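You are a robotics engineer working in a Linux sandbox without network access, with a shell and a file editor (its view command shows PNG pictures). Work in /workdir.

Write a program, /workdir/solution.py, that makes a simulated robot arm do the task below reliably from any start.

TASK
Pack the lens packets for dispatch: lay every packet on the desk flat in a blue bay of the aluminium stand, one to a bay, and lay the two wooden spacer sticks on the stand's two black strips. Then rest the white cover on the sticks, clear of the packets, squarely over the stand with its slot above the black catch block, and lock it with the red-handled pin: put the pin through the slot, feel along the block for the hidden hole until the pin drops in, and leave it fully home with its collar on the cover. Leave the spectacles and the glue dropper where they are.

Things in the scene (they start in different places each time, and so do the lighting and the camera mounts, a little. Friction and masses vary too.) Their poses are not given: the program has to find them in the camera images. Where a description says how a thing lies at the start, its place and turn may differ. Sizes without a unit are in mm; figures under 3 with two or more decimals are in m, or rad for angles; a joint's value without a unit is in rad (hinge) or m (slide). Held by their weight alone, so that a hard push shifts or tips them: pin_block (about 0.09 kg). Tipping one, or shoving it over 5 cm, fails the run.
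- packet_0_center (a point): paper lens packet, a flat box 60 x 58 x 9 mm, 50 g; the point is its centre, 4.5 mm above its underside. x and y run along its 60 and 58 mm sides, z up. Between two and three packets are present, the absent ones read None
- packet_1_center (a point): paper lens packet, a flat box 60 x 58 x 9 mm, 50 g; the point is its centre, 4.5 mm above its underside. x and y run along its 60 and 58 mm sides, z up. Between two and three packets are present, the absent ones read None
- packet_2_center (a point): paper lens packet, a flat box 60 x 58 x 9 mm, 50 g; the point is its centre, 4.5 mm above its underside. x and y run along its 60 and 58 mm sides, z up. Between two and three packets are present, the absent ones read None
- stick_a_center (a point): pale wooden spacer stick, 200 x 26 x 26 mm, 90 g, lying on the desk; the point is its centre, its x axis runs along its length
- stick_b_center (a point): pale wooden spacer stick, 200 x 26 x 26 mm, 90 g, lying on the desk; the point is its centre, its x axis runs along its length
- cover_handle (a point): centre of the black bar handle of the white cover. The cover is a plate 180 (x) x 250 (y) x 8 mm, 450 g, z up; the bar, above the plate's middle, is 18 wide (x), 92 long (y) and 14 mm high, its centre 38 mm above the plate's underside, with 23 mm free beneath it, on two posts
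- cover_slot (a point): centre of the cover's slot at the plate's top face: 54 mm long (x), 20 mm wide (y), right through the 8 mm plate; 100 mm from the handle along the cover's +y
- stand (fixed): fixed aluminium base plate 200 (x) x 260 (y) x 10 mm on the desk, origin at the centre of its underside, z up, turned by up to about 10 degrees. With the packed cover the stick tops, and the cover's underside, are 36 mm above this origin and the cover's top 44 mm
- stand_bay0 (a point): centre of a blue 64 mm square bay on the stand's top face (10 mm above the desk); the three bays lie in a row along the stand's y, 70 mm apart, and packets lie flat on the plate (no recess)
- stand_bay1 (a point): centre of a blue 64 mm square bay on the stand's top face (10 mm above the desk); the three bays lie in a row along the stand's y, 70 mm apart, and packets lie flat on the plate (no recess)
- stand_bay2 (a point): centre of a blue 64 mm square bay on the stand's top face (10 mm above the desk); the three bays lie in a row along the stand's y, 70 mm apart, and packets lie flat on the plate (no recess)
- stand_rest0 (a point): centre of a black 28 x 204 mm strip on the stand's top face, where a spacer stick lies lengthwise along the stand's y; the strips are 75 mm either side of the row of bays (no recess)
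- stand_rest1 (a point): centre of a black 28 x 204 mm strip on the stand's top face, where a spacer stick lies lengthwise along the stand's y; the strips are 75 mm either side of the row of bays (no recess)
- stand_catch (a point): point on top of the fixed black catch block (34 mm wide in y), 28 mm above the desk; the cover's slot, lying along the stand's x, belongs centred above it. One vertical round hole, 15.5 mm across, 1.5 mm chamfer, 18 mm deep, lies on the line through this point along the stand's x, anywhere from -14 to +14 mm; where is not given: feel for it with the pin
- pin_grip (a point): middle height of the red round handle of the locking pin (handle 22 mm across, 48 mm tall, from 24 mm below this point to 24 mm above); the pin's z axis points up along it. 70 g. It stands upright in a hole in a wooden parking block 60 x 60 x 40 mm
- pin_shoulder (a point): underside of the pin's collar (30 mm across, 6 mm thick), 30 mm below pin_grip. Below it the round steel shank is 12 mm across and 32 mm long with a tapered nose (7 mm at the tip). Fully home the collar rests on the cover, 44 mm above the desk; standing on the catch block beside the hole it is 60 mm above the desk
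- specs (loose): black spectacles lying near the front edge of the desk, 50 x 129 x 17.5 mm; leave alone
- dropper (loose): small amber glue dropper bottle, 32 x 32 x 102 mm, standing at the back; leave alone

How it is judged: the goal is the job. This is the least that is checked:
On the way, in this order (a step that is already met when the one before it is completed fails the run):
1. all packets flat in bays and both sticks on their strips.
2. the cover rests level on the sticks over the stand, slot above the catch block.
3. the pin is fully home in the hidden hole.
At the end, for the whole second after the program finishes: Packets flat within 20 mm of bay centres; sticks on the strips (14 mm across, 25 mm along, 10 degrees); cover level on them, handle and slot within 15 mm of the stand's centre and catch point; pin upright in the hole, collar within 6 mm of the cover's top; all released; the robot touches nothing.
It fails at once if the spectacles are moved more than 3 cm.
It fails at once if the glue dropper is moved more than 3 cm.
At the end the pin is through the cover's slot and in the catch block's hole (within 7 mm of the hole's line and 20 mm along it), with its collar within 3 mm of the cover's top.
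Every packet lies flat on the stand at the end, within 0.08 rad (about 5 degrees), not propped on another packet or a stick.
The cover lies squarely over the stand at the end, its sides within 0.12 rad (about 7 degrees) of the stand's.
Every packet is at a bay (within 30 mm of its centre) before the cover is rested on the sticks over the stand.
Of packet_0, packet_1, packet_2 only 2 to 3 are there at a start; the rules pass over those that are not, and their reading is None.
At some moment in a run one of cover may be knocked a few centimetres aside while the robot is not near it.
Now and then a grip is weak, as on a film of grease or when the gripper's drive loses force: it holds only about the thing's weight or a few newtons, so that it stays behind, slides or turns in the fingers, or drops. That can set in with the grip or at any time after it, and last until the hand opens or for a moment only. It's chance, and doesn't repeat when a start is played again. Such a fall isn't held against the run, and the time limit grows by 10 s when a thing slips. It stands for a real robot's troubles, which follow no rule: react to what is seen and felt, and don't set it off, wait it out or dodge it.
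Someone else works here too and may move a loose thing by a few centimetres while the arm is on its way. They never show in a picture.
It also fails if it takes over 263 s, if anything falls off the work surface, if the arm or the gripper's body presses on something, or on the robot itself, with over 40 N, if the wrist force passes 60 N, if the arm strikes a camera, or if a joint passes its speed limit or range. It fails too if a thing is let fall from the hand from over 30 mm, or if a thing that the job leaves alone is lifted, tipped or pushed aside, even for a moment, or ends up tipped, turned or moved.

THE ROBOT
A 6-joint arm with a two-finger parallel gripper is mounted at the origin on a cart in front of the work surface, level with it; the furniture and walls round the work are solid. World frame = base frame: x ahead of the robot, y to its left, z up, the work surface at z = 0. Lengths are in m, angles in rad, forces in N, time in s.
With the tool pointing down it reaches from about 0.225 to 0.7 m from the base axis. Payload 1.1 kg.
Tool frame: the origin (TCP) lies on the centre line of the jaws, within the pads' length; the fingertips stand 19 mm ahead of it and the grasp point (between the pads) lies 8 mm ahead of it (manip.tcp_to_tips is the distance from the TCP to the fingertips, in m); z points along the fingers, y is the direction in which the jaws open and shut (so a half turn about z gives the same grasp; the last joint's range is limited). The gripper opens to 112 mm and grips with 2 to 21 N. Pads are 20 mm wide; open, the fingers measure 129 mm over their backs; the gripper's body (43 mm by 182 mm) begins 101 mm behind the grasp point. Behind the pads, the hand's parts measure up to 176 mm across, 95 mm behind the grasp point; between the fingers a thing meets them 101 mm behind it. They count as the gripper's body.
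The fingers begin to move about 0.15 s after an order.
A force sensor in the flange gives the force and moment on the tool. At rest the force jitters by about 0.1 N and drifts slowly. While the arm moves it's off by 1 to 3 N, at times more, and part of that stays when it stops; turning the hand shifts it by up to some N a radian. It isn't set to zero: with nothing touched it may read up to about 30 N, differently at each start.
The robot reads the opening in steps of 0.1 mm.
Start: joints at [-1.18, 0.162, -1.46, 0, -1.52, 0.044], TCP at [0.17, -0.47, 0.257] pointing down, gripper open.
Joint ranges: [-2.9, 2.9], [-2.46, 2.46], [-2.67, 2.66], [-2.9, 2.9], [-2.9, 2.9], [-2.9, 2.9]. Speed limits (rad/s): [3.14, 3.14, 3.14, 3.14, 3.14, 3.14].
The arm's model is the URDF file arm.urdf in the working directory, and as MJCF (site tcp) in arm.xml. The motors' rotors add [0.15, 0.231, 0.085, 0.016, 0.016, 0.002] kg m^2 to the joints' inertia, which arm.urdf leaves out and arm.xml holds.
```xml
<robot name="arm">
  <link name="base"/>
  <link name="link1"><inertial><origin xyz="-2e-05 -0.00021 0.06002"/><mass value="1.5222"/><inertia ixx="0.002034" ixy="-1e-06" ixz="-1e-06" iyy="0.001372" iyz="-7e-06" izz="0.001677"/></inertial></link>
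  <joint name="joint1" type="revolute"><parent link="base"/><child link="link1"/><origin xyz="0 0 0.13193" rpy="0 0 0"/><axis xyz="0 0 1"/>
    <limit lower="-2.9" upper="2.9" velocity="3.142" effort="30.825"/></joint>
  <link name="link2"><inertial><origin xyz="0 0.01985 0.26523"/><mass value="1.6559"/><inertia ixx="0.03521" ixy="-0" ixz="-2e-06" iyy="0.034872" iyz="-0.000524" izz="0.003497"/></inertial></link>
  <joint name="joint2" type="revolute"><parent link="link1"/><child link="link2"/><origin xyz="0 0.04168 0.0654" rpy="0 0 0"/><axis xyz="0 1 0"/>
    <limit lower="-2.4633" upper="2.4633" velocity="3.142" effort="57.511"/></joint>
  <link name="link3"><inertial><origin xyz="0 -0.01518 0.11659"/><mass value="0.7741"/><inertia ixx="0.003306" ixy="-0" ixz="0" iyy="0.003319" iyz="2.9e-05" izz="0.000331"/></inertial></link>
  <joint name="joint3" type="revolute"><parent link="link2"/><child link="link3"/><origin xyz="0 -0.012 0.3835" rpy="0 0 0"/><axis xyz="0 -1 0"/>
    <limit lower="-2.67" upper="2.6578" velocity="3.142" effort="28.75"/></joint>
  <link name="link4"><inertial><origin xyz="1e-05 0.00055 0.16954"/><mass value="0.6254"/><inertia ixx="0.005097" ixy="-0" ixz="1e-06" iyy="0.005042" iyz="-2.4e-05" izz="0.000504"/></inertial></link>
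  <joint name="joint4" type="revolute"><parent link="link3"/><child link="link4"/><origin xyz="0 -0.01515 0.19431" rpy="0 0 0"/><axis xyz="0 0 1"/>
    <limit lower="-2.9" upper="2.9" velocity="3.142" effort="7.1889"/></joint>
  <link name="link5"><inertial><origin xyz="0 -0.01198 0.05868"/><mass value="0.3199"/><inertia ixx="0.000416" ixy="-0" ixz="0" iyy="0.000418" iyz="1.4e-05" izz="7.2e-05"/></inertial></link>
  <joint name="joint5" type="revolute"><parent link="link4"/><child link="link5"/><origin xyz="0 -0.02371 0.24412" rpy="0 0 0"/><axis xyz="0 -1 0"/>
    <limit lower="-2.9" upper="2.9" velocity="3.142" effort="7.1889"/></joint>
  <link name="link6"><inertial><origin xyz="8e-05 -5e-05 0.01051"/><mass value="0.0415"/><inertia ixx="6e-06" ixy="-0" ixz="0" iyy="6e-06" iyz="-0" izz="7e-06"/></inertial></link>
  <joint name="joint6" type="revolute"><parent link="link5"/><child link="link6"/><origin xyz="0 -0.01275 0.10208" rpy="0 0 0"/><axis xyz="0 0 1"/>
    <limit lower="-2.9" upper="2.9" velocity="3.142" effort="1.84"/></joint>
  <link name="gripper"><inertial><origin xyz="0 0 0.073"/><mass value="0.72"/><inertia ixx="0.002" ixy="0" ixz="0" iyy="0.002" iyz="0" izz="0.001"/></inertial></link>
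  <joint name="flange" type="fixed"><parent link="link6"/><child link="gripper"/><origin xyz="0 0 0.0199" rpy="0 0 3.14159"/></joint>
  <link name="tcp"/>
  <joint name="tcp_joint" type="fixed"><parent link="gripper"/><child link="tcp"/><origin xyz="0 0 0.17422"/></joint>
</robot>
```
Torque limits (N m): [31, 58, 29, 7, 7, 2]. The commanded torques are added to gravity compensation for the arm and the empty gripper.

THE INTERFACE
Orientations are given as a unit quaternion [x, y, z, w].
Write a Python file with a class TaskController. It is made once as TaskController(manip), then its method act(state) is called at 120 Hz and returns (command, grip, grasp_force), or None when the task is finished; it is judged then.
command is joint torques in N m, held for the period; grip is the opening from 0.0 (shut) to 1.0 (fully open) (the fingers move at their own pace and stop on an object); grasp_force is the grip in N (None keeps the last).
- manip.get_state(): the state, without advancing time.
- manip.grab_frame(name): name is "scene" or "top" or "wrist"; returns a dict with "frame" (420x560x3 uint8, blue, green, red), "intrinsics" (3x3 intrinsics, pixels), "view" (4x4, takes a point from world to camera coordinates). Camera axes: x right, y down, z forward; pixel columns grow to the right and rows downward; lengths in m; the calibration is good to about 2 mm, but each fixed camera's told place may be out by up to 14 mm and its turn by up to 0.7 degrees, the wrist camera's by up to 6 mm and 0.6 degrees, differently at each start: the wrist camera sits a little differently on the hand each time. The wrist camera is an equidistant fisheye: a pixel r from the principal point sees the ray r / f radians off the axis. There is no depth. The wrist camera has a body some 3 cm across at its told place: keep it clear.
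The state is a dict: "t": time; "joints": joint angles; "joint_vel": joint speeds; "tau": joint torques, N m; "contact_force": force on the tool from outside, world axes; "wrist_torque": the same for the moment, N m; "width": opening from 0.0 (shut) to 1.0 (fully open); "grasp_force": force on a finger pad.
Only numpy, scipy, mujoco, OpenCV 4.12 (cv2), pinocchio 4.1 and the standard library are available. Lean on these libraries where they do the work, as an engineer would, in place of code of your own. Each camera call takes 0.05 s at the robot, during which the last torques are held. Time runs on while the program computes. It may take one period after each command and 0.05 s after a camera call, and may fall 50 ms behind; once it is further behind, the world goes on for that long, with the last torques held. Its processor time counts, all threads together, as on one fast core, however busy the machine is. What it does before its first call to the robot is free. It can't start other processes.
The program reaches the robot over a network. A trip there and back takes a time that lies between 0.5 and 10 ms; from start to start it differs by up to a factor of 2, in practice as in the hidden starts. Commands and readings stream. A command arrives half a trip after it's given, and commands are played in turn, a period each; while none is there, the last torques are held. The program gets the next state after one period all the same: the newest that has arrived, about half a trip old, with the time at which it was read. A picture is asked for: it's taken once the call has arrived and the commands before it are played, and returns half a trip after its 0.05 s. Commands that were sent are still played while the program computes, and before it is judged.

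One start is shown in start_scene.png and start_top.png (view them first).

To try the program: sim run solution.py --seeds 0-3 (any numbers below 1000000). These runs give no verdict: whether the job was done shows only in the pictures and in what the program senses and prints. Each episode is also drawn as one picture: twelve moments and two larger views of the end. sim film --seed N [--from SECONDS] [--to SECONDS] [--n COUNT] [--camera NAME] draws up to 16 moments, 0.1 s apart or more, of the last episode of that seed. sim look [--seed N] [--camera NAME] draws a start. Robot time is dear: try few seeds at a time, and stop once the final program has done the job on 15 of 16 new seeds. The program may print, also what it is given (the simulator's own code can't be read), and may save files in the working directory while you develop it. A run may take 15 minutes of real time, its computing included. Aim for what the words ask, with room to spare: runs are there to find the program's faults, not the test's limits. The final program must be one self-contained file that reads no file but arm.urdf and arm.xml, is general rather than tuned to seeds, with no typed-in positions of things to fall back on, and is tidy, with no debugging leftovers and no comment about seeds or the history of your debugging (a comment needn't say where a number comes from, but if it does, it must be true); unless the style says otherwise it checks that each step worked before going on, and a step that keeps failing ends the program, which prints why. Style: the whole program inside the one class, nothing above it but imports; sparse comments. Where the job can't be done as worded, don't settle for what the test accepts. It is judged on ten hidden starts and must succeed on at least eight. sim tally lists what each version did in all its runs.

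View /workdir/start_scene.png

View /workdir/start_top.png

```bash
cd /workdir; ls -la; cat arm.xml; sim --help; nproc; python -V
```

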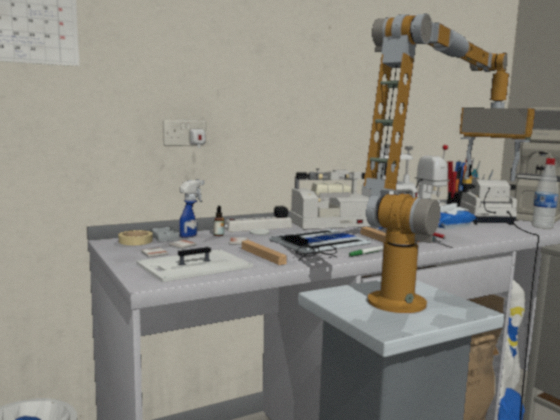

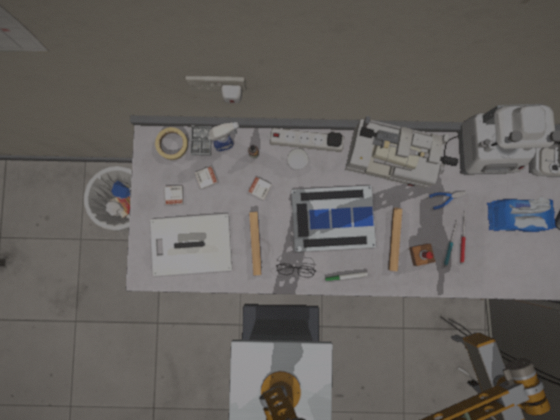

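```text
total 624
drwxr-xr-x  3 agent agent   4096 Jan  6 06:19 .
drwxr-xr-x 23 root  root    4096 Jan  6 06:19 ..
-rw-r--r--  1 agent agent   3012 Jan  1  1970 arm.urdf
-rw-r--r--  1 agent agent   2055 Jan  1  1970 arm.xml
drwxr-xr-x  2 agent agent   4096 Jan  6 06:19 pics
-rw-r--r--  1 agent agent 334199 Jan  1  1970 start_scene.png
-rw-r--r--  1 agent agent 279153 Jan  1  1970 start_top.png
<mujoco model="arm">
  <compiler angle="radian" eulerseq="XYZ"/>
  <worldbody>
    <body name="link1" pos="0 0 0.13193" euler="0 0 0">
      <joint name="joint1" axis="0 0 1" range="-2.9 2.9" armature="0.15"/>
      <inertial pos="-2e-05 -0.00021 0.06002" mass="1.5222" fullinertia="0.002034 0.001372 0.001677 -1e-06 -1e-06 -7e-06"/>
      <body name="link2" pos="0 0.04168 0.0654" euler="0 0 0">
        <joint name="joint2" axis="0 1 0" range="-2.4633 2.4633" armature="0.231"/>
        <inertial pos="0 0.01985 0.26523" mass="1.6559" fullinertia="0.03521 0.034872 0.003497 -0 -2e-06 -0.000524"/>
        <body name="link3" pos="0 -0.012 0.3835" euler="0 0 0">
          <joint name="joint3" axis="0 -1 0" range="-2.67 2.6578" armature="0.0853"/>
          <inertial pos="0 -0.01518 0.11659" mass="0.7741" fullinertia="0.003306 0.003319 0.000331 -0 0 2.9e-05"/>
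          <body name="link4" pos="0 -0.01515 0.19431" euler="0 0 0">
            <joint name="joint4" axis="0 0 1" range="-2.9 2.9" armature="0.0164"/>
            <inertial pos="1e-05 0.00055 0.16954" mass="0.6254" fullinertia="0.005097 0.005042 0.000504 -0 1e-06 -2.4e-05"/>
            <body name="link5" pos="0 -0.02371 0.24412" euler="0 0 0">
              <joint name="joint5" axis="0 -1 0" range="-2.9 2.9" armature="0.016"/>
              <inertial pos="0 -0.01198 0.05868" mass="0.3199" fullinertia="0.000416 0.000418 7.2e-05 -0 0 1.4e-05"/>
              <body name="link6" pos="0 -0.01275 0.10208" euler="0 0 0">
                <joint name="joint6" axis="0 0 1" range="-2.9 2.9" armature="0.00227"/>
                <inertial pos="8e-05 -5e-05 0.01051" mass="0.0415" fullinertia="6e-06 6e-06 7e-06 -0 0 -0"/>
                <body name="gripper" pos="0 0 0.0199" euler="0 0 3.14159">
                  <inertial pos="0 0 0.073" mass="0.72" diaginertia="0.002 0.002 0.001"/>
                  <site name="tcp" pos="0 0 0.17422"/>
                </body>
              </body>
            </body>
          </body>
        </body>
      </body>
    </body>
  </worldbody>
</mujoco>usage: sim [-h] {run,look,film,tally} ...

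positional arguments:
  {run,look,film,tally}

options:
  -h, --help            show this help message and exit
4
Python 3.13.15
```

```bash
cd /workdir; sim run --help; sim look --help; sim film --help; sim tally; python -c "
import cv2
i=cv2.imread('start_top.png');print(i.shape)
cv2.imwrite('/tmp/a.png',cv2.resize(i[110:310,120:480],None,fx=4,fy=4,interpolation=cv2.INTER_CUBIC))
i=cv2.imread('start_scene.png');print(i.shape)
cv2.imwrite('/tmp/b.png',cv2.resize(i[150:310,80:480],None,fx=4,fy=4,interpolation=cv2.INTER_CUBIC))"; pip list 2>/dev/null
```

View /tmp/a.png

View /tmp/b.png

```text
usage: sim run [-h] [--seeds SEEDS] [--film] program

positional arguments:
  program

options:
  -h, --help     show this help message and exit
  --seeds SEEDS
  --film
usage: sim look [-h] [--seed SEED] [--camera CAMERA]

options:
  -h, --help       show this help message and exit
  --seed SEED
  --camera CAMERA
usage: sim film [-h] [--seed SEED] [--from START] [--to STOP] [--n N]
                [--camera CAMERA]

options:
  -h, --help       show this help message and exit
  --seed SEED
  --from START
  --to STOP
  --n N
  --camera CAMERA
no runs yet
(420, 560, 3)
(420, 560, 3)
```

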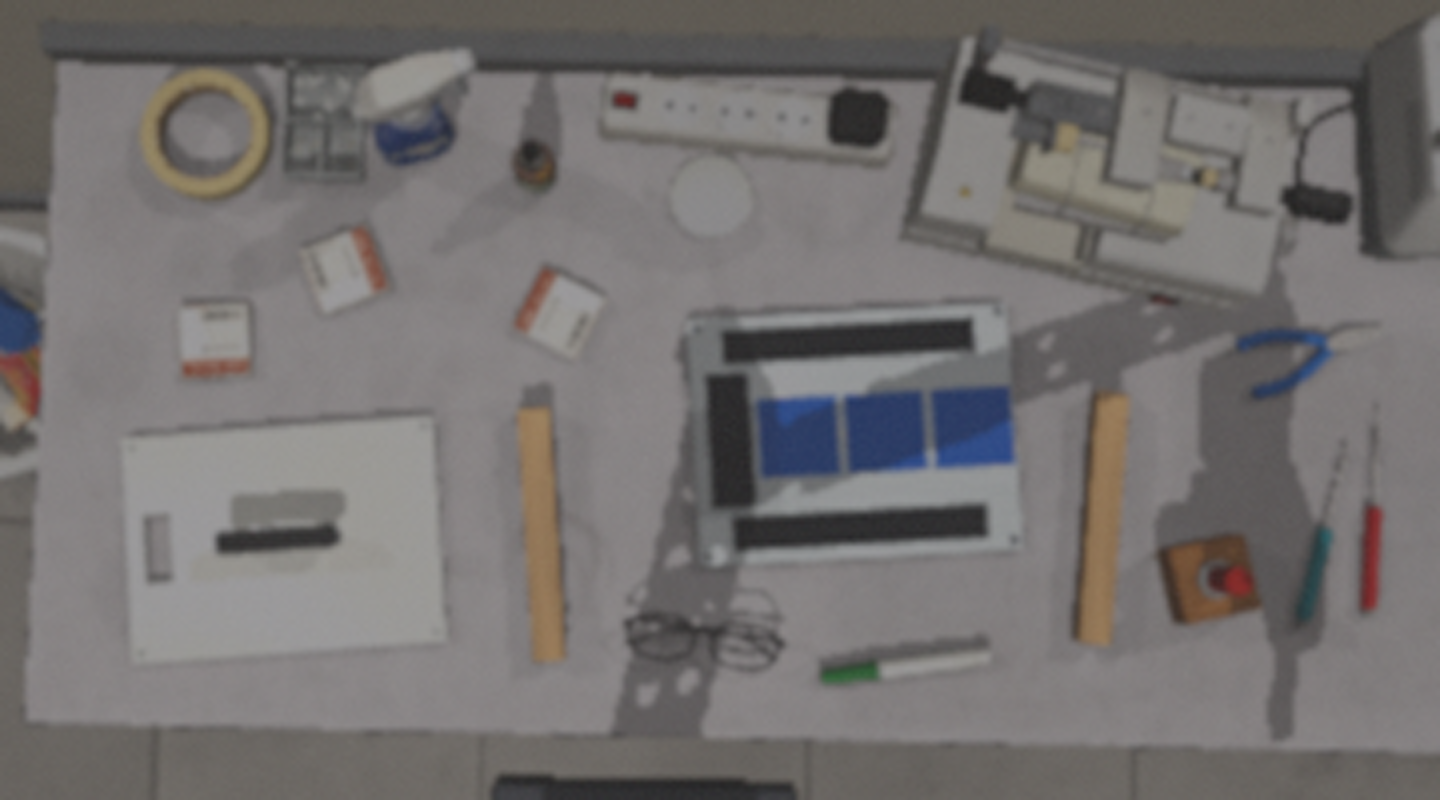

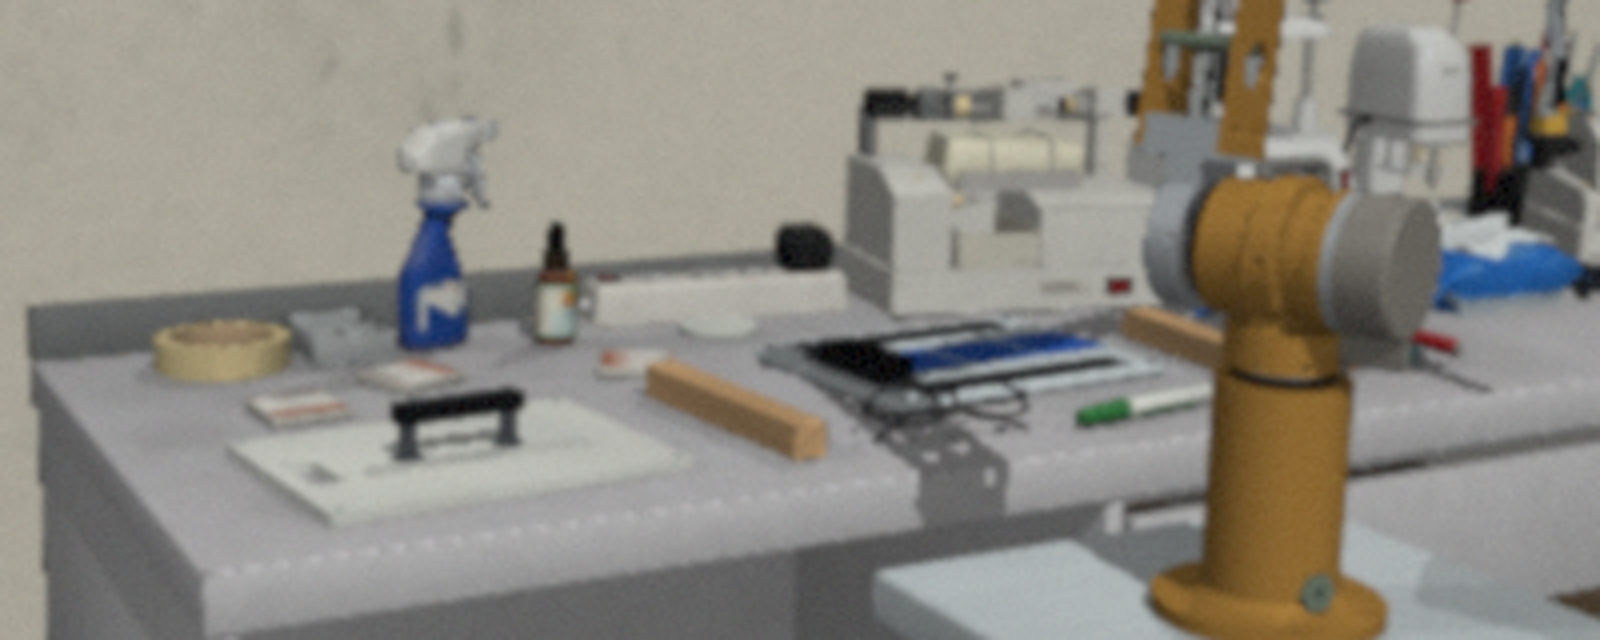

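```bash
cd /workdir; for s in 1 2 3 4 5 6 7 8; do sim look --seed $s --camera top; done; sim look --seed 1 --camera wrist; ls pics
```

```text
picture: /workdir/pics/look_1.png
picture: /workdir/pics/look_2.png
picture: /workdir/pics/look_3.png
picture: /workdir/pics/look_4.png
picture: /workdir/pics/look_5.png
picture: /workdir/pics/look_6.png
picture: /workdir/pics/look_7.png
picture: /workdir/pics/look_8.png
picture: /workdir/pics/look_9.png
look_1.png
look_2.png
look_3.png
look_4.png
look_5.png
look_6.png
look_7.png
look_8.png
look_9.png
```

```bash
cd /workdir; python -c "
import cv2,numpy as np
L=[cv2.imread(f'pics/look_{i}.png') for i in range(1,9)];print(L[0].shape)
L=[cv2.resize(i[100:320,100:500],None,fx=2,fy=2,interpolation=cv2.INTER_CUBIC) for i in L]
cv2.imwrite('/tmp/a.png',np.vstack([np.hstack(L[i:i+2]) for i in range(0,8,2)]))"
```

View /tmp/a.png

View /workdir/pics/look_9.png

```text
(420, 560, 3)
```

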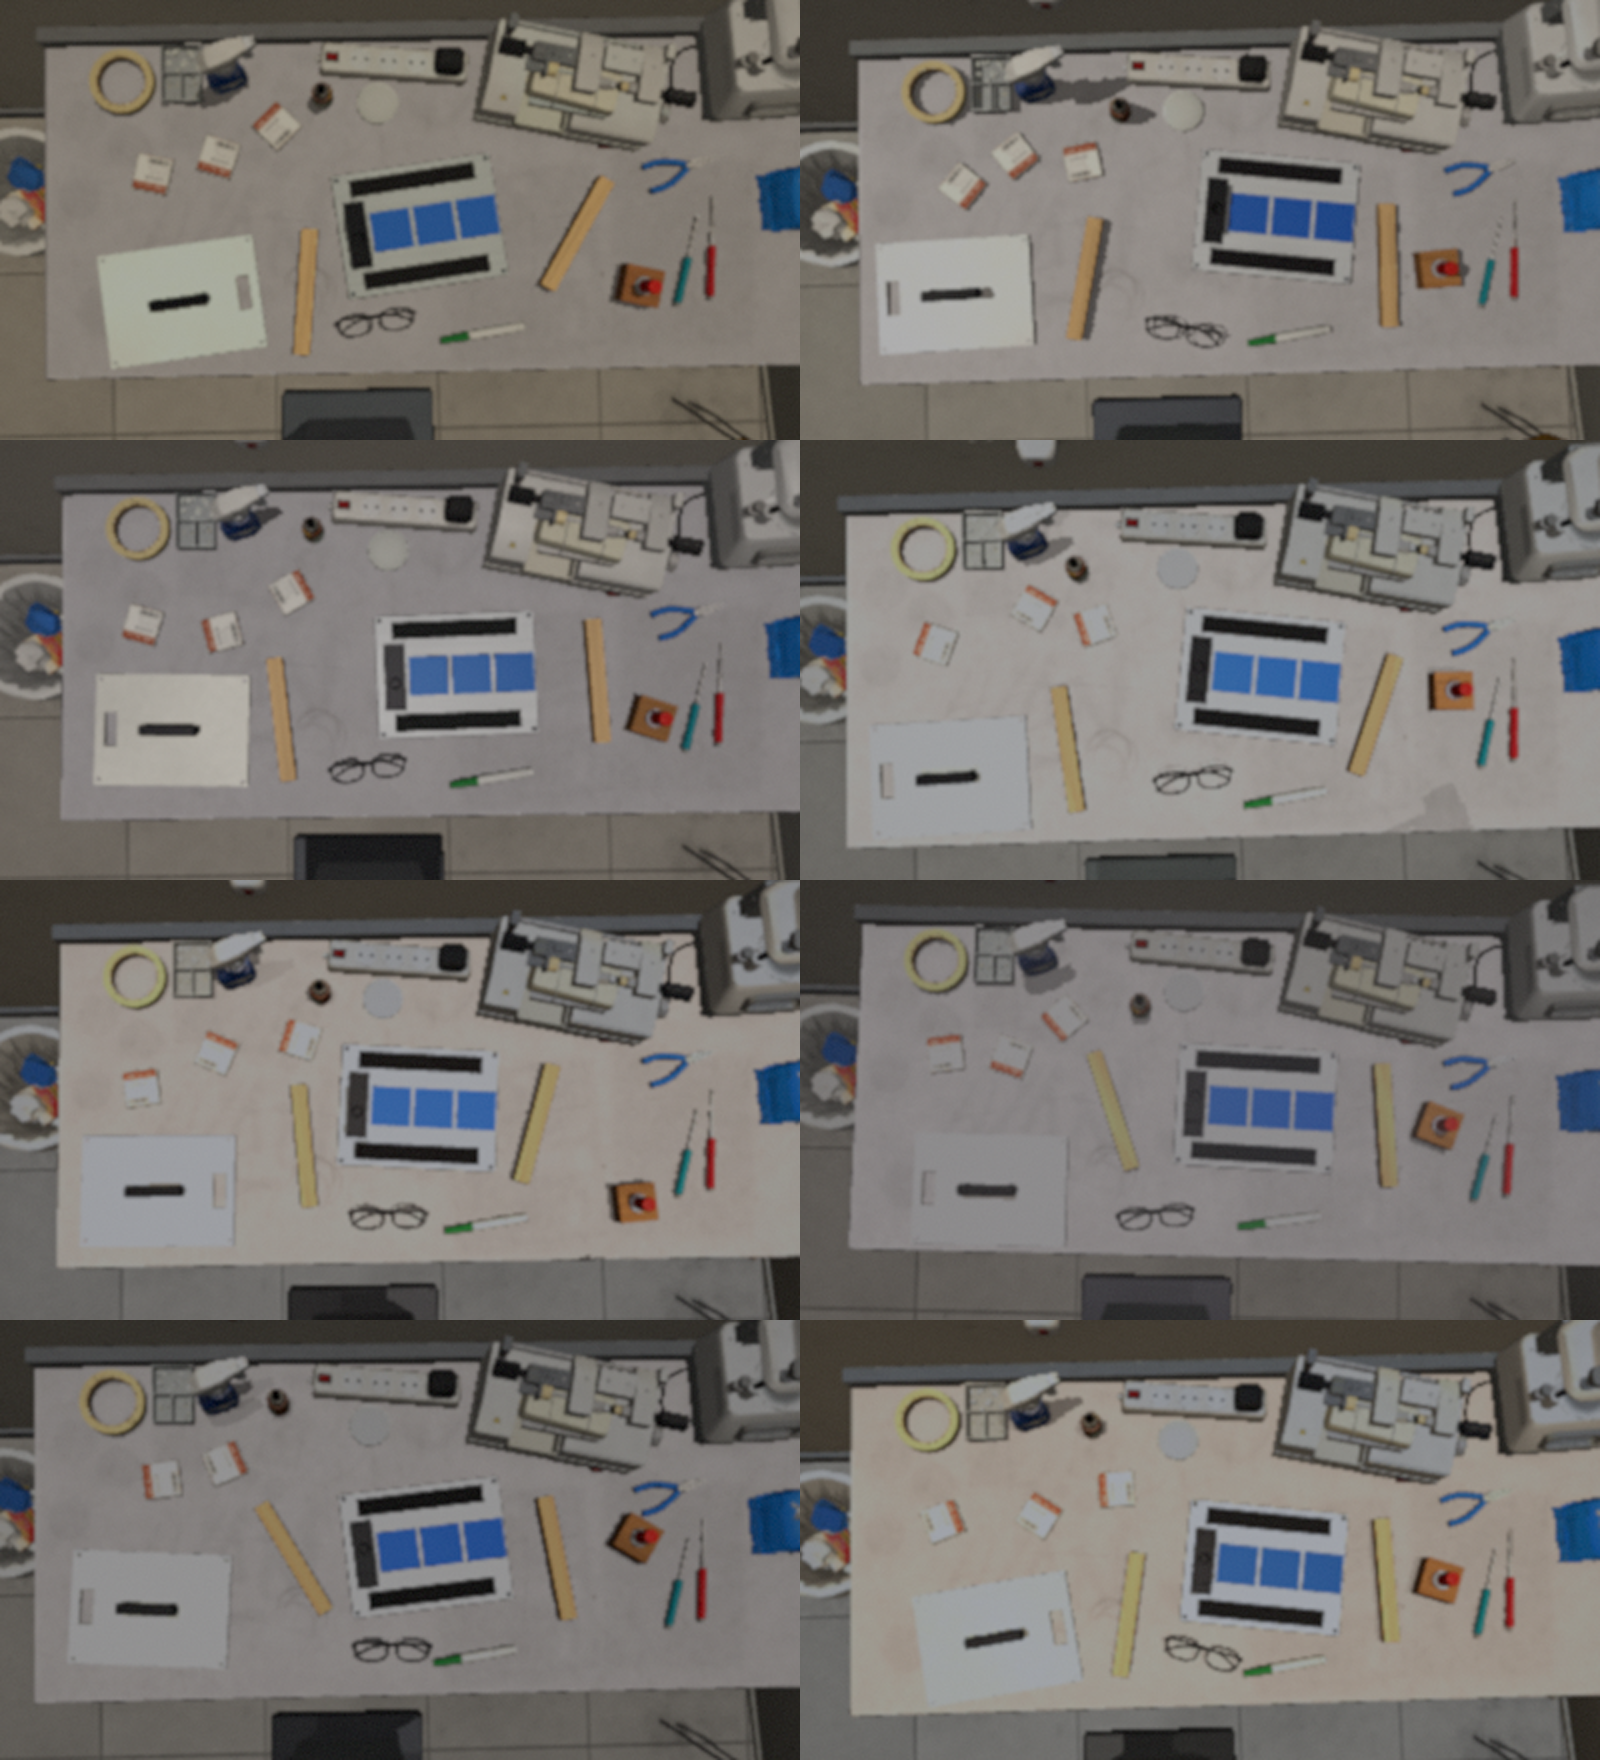

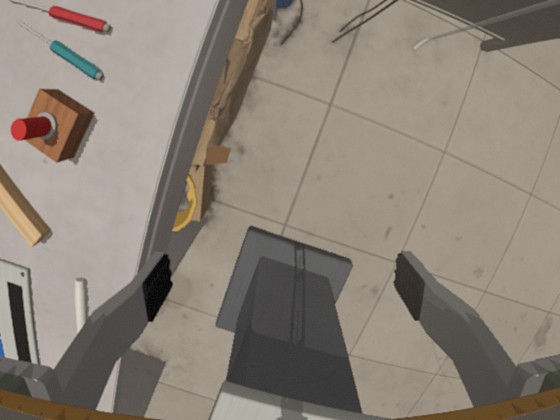

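```bash
mkdir -p /workdir/dev /workdir/data; cd /workdir; cat > dev/probe.py <<'EOF'
import numpy as np, mujoco, cv2, pickle, time, os
from scipy.spatial.transform import Rotation as Rot
class TaskController:
    DT=1/120
    def __init__(s,manip):
        s.m=mujoco.MjModel.from_xml_path('arm.xml'); s.m.opt.gravity[:]=0
        s.d=mujoco.MjData(s.m); s.manip=manip
        s.st=manip.get_state(); s.qd=np.array(s.st['joints']); s.vd=np.zeros(6); s.ad=np.zeros(6); s.I=np.zeros(6)
        s.grip=1.; s.log=[]; s.frames=[]; s.g=s.run()
        print([a for a in dir(manip) if a[0]!='_'], s.st)
    def fk(s,q):
        s.d.qpos[:]=q; mujoco.mj_kinematics(s.m,s.d); mujoco.mj_comPos(s.m,s.d)
        J=np.zeros((6,6)); mujoco.mj_jacSite(s.m,s.d,J[:3],J[3:],0)
        return s.d.site_xpos[0].copy(),s.d.site_xmat[0].reshape(3,3).copy(),J
    def ik(s,p,R,q):
        q=q.copy()
        for i in range(30):
            a,B,J=s.fk(q); e=np.r_[p-a,cv2.Rodrigues(R@B.T)[0].ravel()]
            if abs(e).max()<1e-6: break
            q+=np.linalg.solve(J,e)
        return q
    def down(s,yaw):
        c,n=np.cos(yaw),np.sin(yaw); return np.array([[c,n,0],[n,-c,0],[0,0,-1.]])
    def move(s,b,T):
        a=s.cur; n=int(T/s.DT)
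        for i in range(1,n+1):
            u=i/n; w=u**3*(10-15*u+6*u*u); x=a+(np.array(b)-a)*w
            q=s.ik(x[:3],s.down(x[3]),s.qd); v=(q-s.qd)/s.DT; s.ad=(v-s.vd)/s.DT if i>3 else 0*v; s.vd=v; s.qd=q
            yield
        s.cur=np.array(b); s.vd*=0; s.ad*=0
        for i in range(60): yield
    def snap(s,n):
        f=s.manip.grab_frame(n); f=dict(f); f['name']=n; f['q']=np.array(s.st['joints']); f['t']=s.st['t']; f['w']=s.st['width']; s.frames.append(f)
    def run(s):
        p,R,_=s.fk(s.qd); print(p,R); yaw=np.arctan2(R[1,0],R[0,0])
        for n in ('top','scene','wrist'): s.snap(n)
        q=s.ik(p,s.down(yaw),s.qd); q0=s.qd.copy()
        for i in range(40): s.qd=q0+(q-q0)*(i+1)/40; yield
        s.cur=np.r_[p,yaw]; y0=yaw+1.18
        y0=np.round(y0/np.pi)*np.pi; print('y0',y0)
        for x,y,z,a,T in [(.33,-.4,.18,0,1.5),(.38,-.28,.15,-1.57,1.5),(.42,-.12,.15,-1.57,1.2),(.42,-.12,.15,0,1.5),(.42,-.12,.15,1.57,1.5),(.36,.1,.15,1.57,1.5),(.48,.2,.15,0,1.5),(.46,.33,.12,0,1.),(.35,.32,.15,1.57,1.5),(.35,.32,.15,-1.57,2.5)]:
            yield from s.move([x,y,z,a+y0],T); s.snap('wrist'); yield
        s.snap('top'); s.snap('scene')
        for g in (.5,0.):
            s.grip=g
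            for i in range(150): yield
            s.snap('wrist')
        k=len(os.listdir('data'))
        pickle.dump((s.log,s.frames),open(f'data/p{time.time():.2f}.pkl','wb'))
    def act(s,st):
        s.st=st
        try: next(s.g)
        except StopIteration: return None
        q=np.array(st['joints']); v=np.array(st['joint_vel'])
        s.d.qpos[:]=q; s.d.qvel[:]=s.vd; mujoco.mj_forward(s.m,s.d)
        M=np.zeros((6,6)); 
        for i in range(6): mujoco.mj_mulM(s.m,s.d,M[i],np.eye(6)[i])
        e=s.qd-q
        u=M@(400*e)*np.array([1,1,1,1,1,1.5])
        s.I+=u*s.DT*4
        tau=M@(s.ad+32*(s.vd-v))+u+s.I+s.d.qfrc_bias
        s.log.append(np.r_[st['t'],q,v,s.qd,s.vd,tau,st['tau'],st['contact_force'],st['wrist_torque'],st['width'],st['grasp_force'],s.I])
        return tau,s.grip,10.
EOF
python - <<'EOF'
import mujoco,numpy as np
m=mujoco.MjModel.from_xml_path('arm.xml');d=mujoco.MjData(m);d.qpos[:]=[-1.18, 0.162, -1.46, 0, -1.52, 0.044];mujoco.mj_forward(m,d);print(d.site_xpos,d.site_xmat.reshape(3,3))
M=np.zeros((6,6))
for i in range(6): mujoco.mj_mulM(m,d,M[i],np.eye(6)[i])
print(M.round(4))
EOF
time sim run dev/probe.py --seeds 6; ls data pics
```

```text
[[ 0.17002975 -0.47027791  0.25716932]] [[ 3.39889074e-01 -9.40465520e-01 -1.55168355e-04]
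 [-9.40465444e-01 -3.39889109e-01  3.76634930e-04]
 [-4.06952199e-04  1.79163790e-05 -9.99999917e-01]]
[[ 5.8320e-01 -3.0000e-02  3.9000e-03  8.1600e-02  3.6000e-03 -1.0000e-03]
 [-3.0000e-02  1.0386e+00 -3.1980e-01  1.9000e-02  2.6900e-02 -0.0000e+00]
 [ 3.9000e-03 -3.1980e-01  4.3360e-01 -1.7300e-02  3.5100e-02 -0.0000e+00]
 [ 8.1600e-02  1.9000e-02 -1.7300e-02  4.9700e-02 -3.0000e-04  1.0000e-04]
 [ 3.6000e-03  2.6900e-02  3.5100e-02 -3.0000e-04  4.7400e-02 -0.0000e+00]
 [-1.0000e-03 -0.0000e+00 -0.0000e+00  1.0000e-04 -0.0000e+00  3.3000e-03]]
seed 6: ran (25.31 s)
  peaks (forces smoothed over 0.04 s; joint_speed as a share of its limit): {'wrist_N': 1.23, 'joint_speed': 0.78}; upsets: ['cover knocked at 8.0 s']
  printed:
    ['PlanningError', 'get_state', 'grab_frame', 'tcp_to_tips'] {'t': 0.0, 'joints': array([-1.18039174,  0.16458814, -1.46630081,  0.00284345, -1.51725344,
            0.04376378]), 'joint_vel': array([-0.00121768,  0.00198506,  0.00016631, -0.00122445, -0.00074238,
            0.00062984]), 'tau': array([ 3.90737519e-03, -9.88804691e+00,  7.68395689e+00, -4.34588420e-01,
           -1.04005340e-02,  5.19788768e-03]), 'contact_force': array([-6.25386502, 16.70307492,  1.81350065]), 'wrist_torque': array([ 0.51333915,  0.23859521, -0.48932902]), 'grasp_force': 0.0, 'width': 0.9995967741935483}
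    [ 0.17021888 -0.46904142  0.25302086] [[ 3.39591414e-01 -9.40573045e-01  1.33247294e-04]
     [-9.40549420e-01 -3.39581873e-01  7.13718942e-03]
     [-6.66779962e-03 -2.54905391e-03 -9.99974521e-01]]
    y0 -0.0
seed 6 drawn, picture: /workdir/pics/film_1_6.png
1 run
data:
p1799216562.27.pkl

pics:
film_1_6.png
look_1.png
look_2.png
look_3.png
look_4.png
look_5.png
look_6.png
look_7.png
look_8.png
look_9.png

real	0m45.022s
user	0m0.032s
sys	0m0.018s
```

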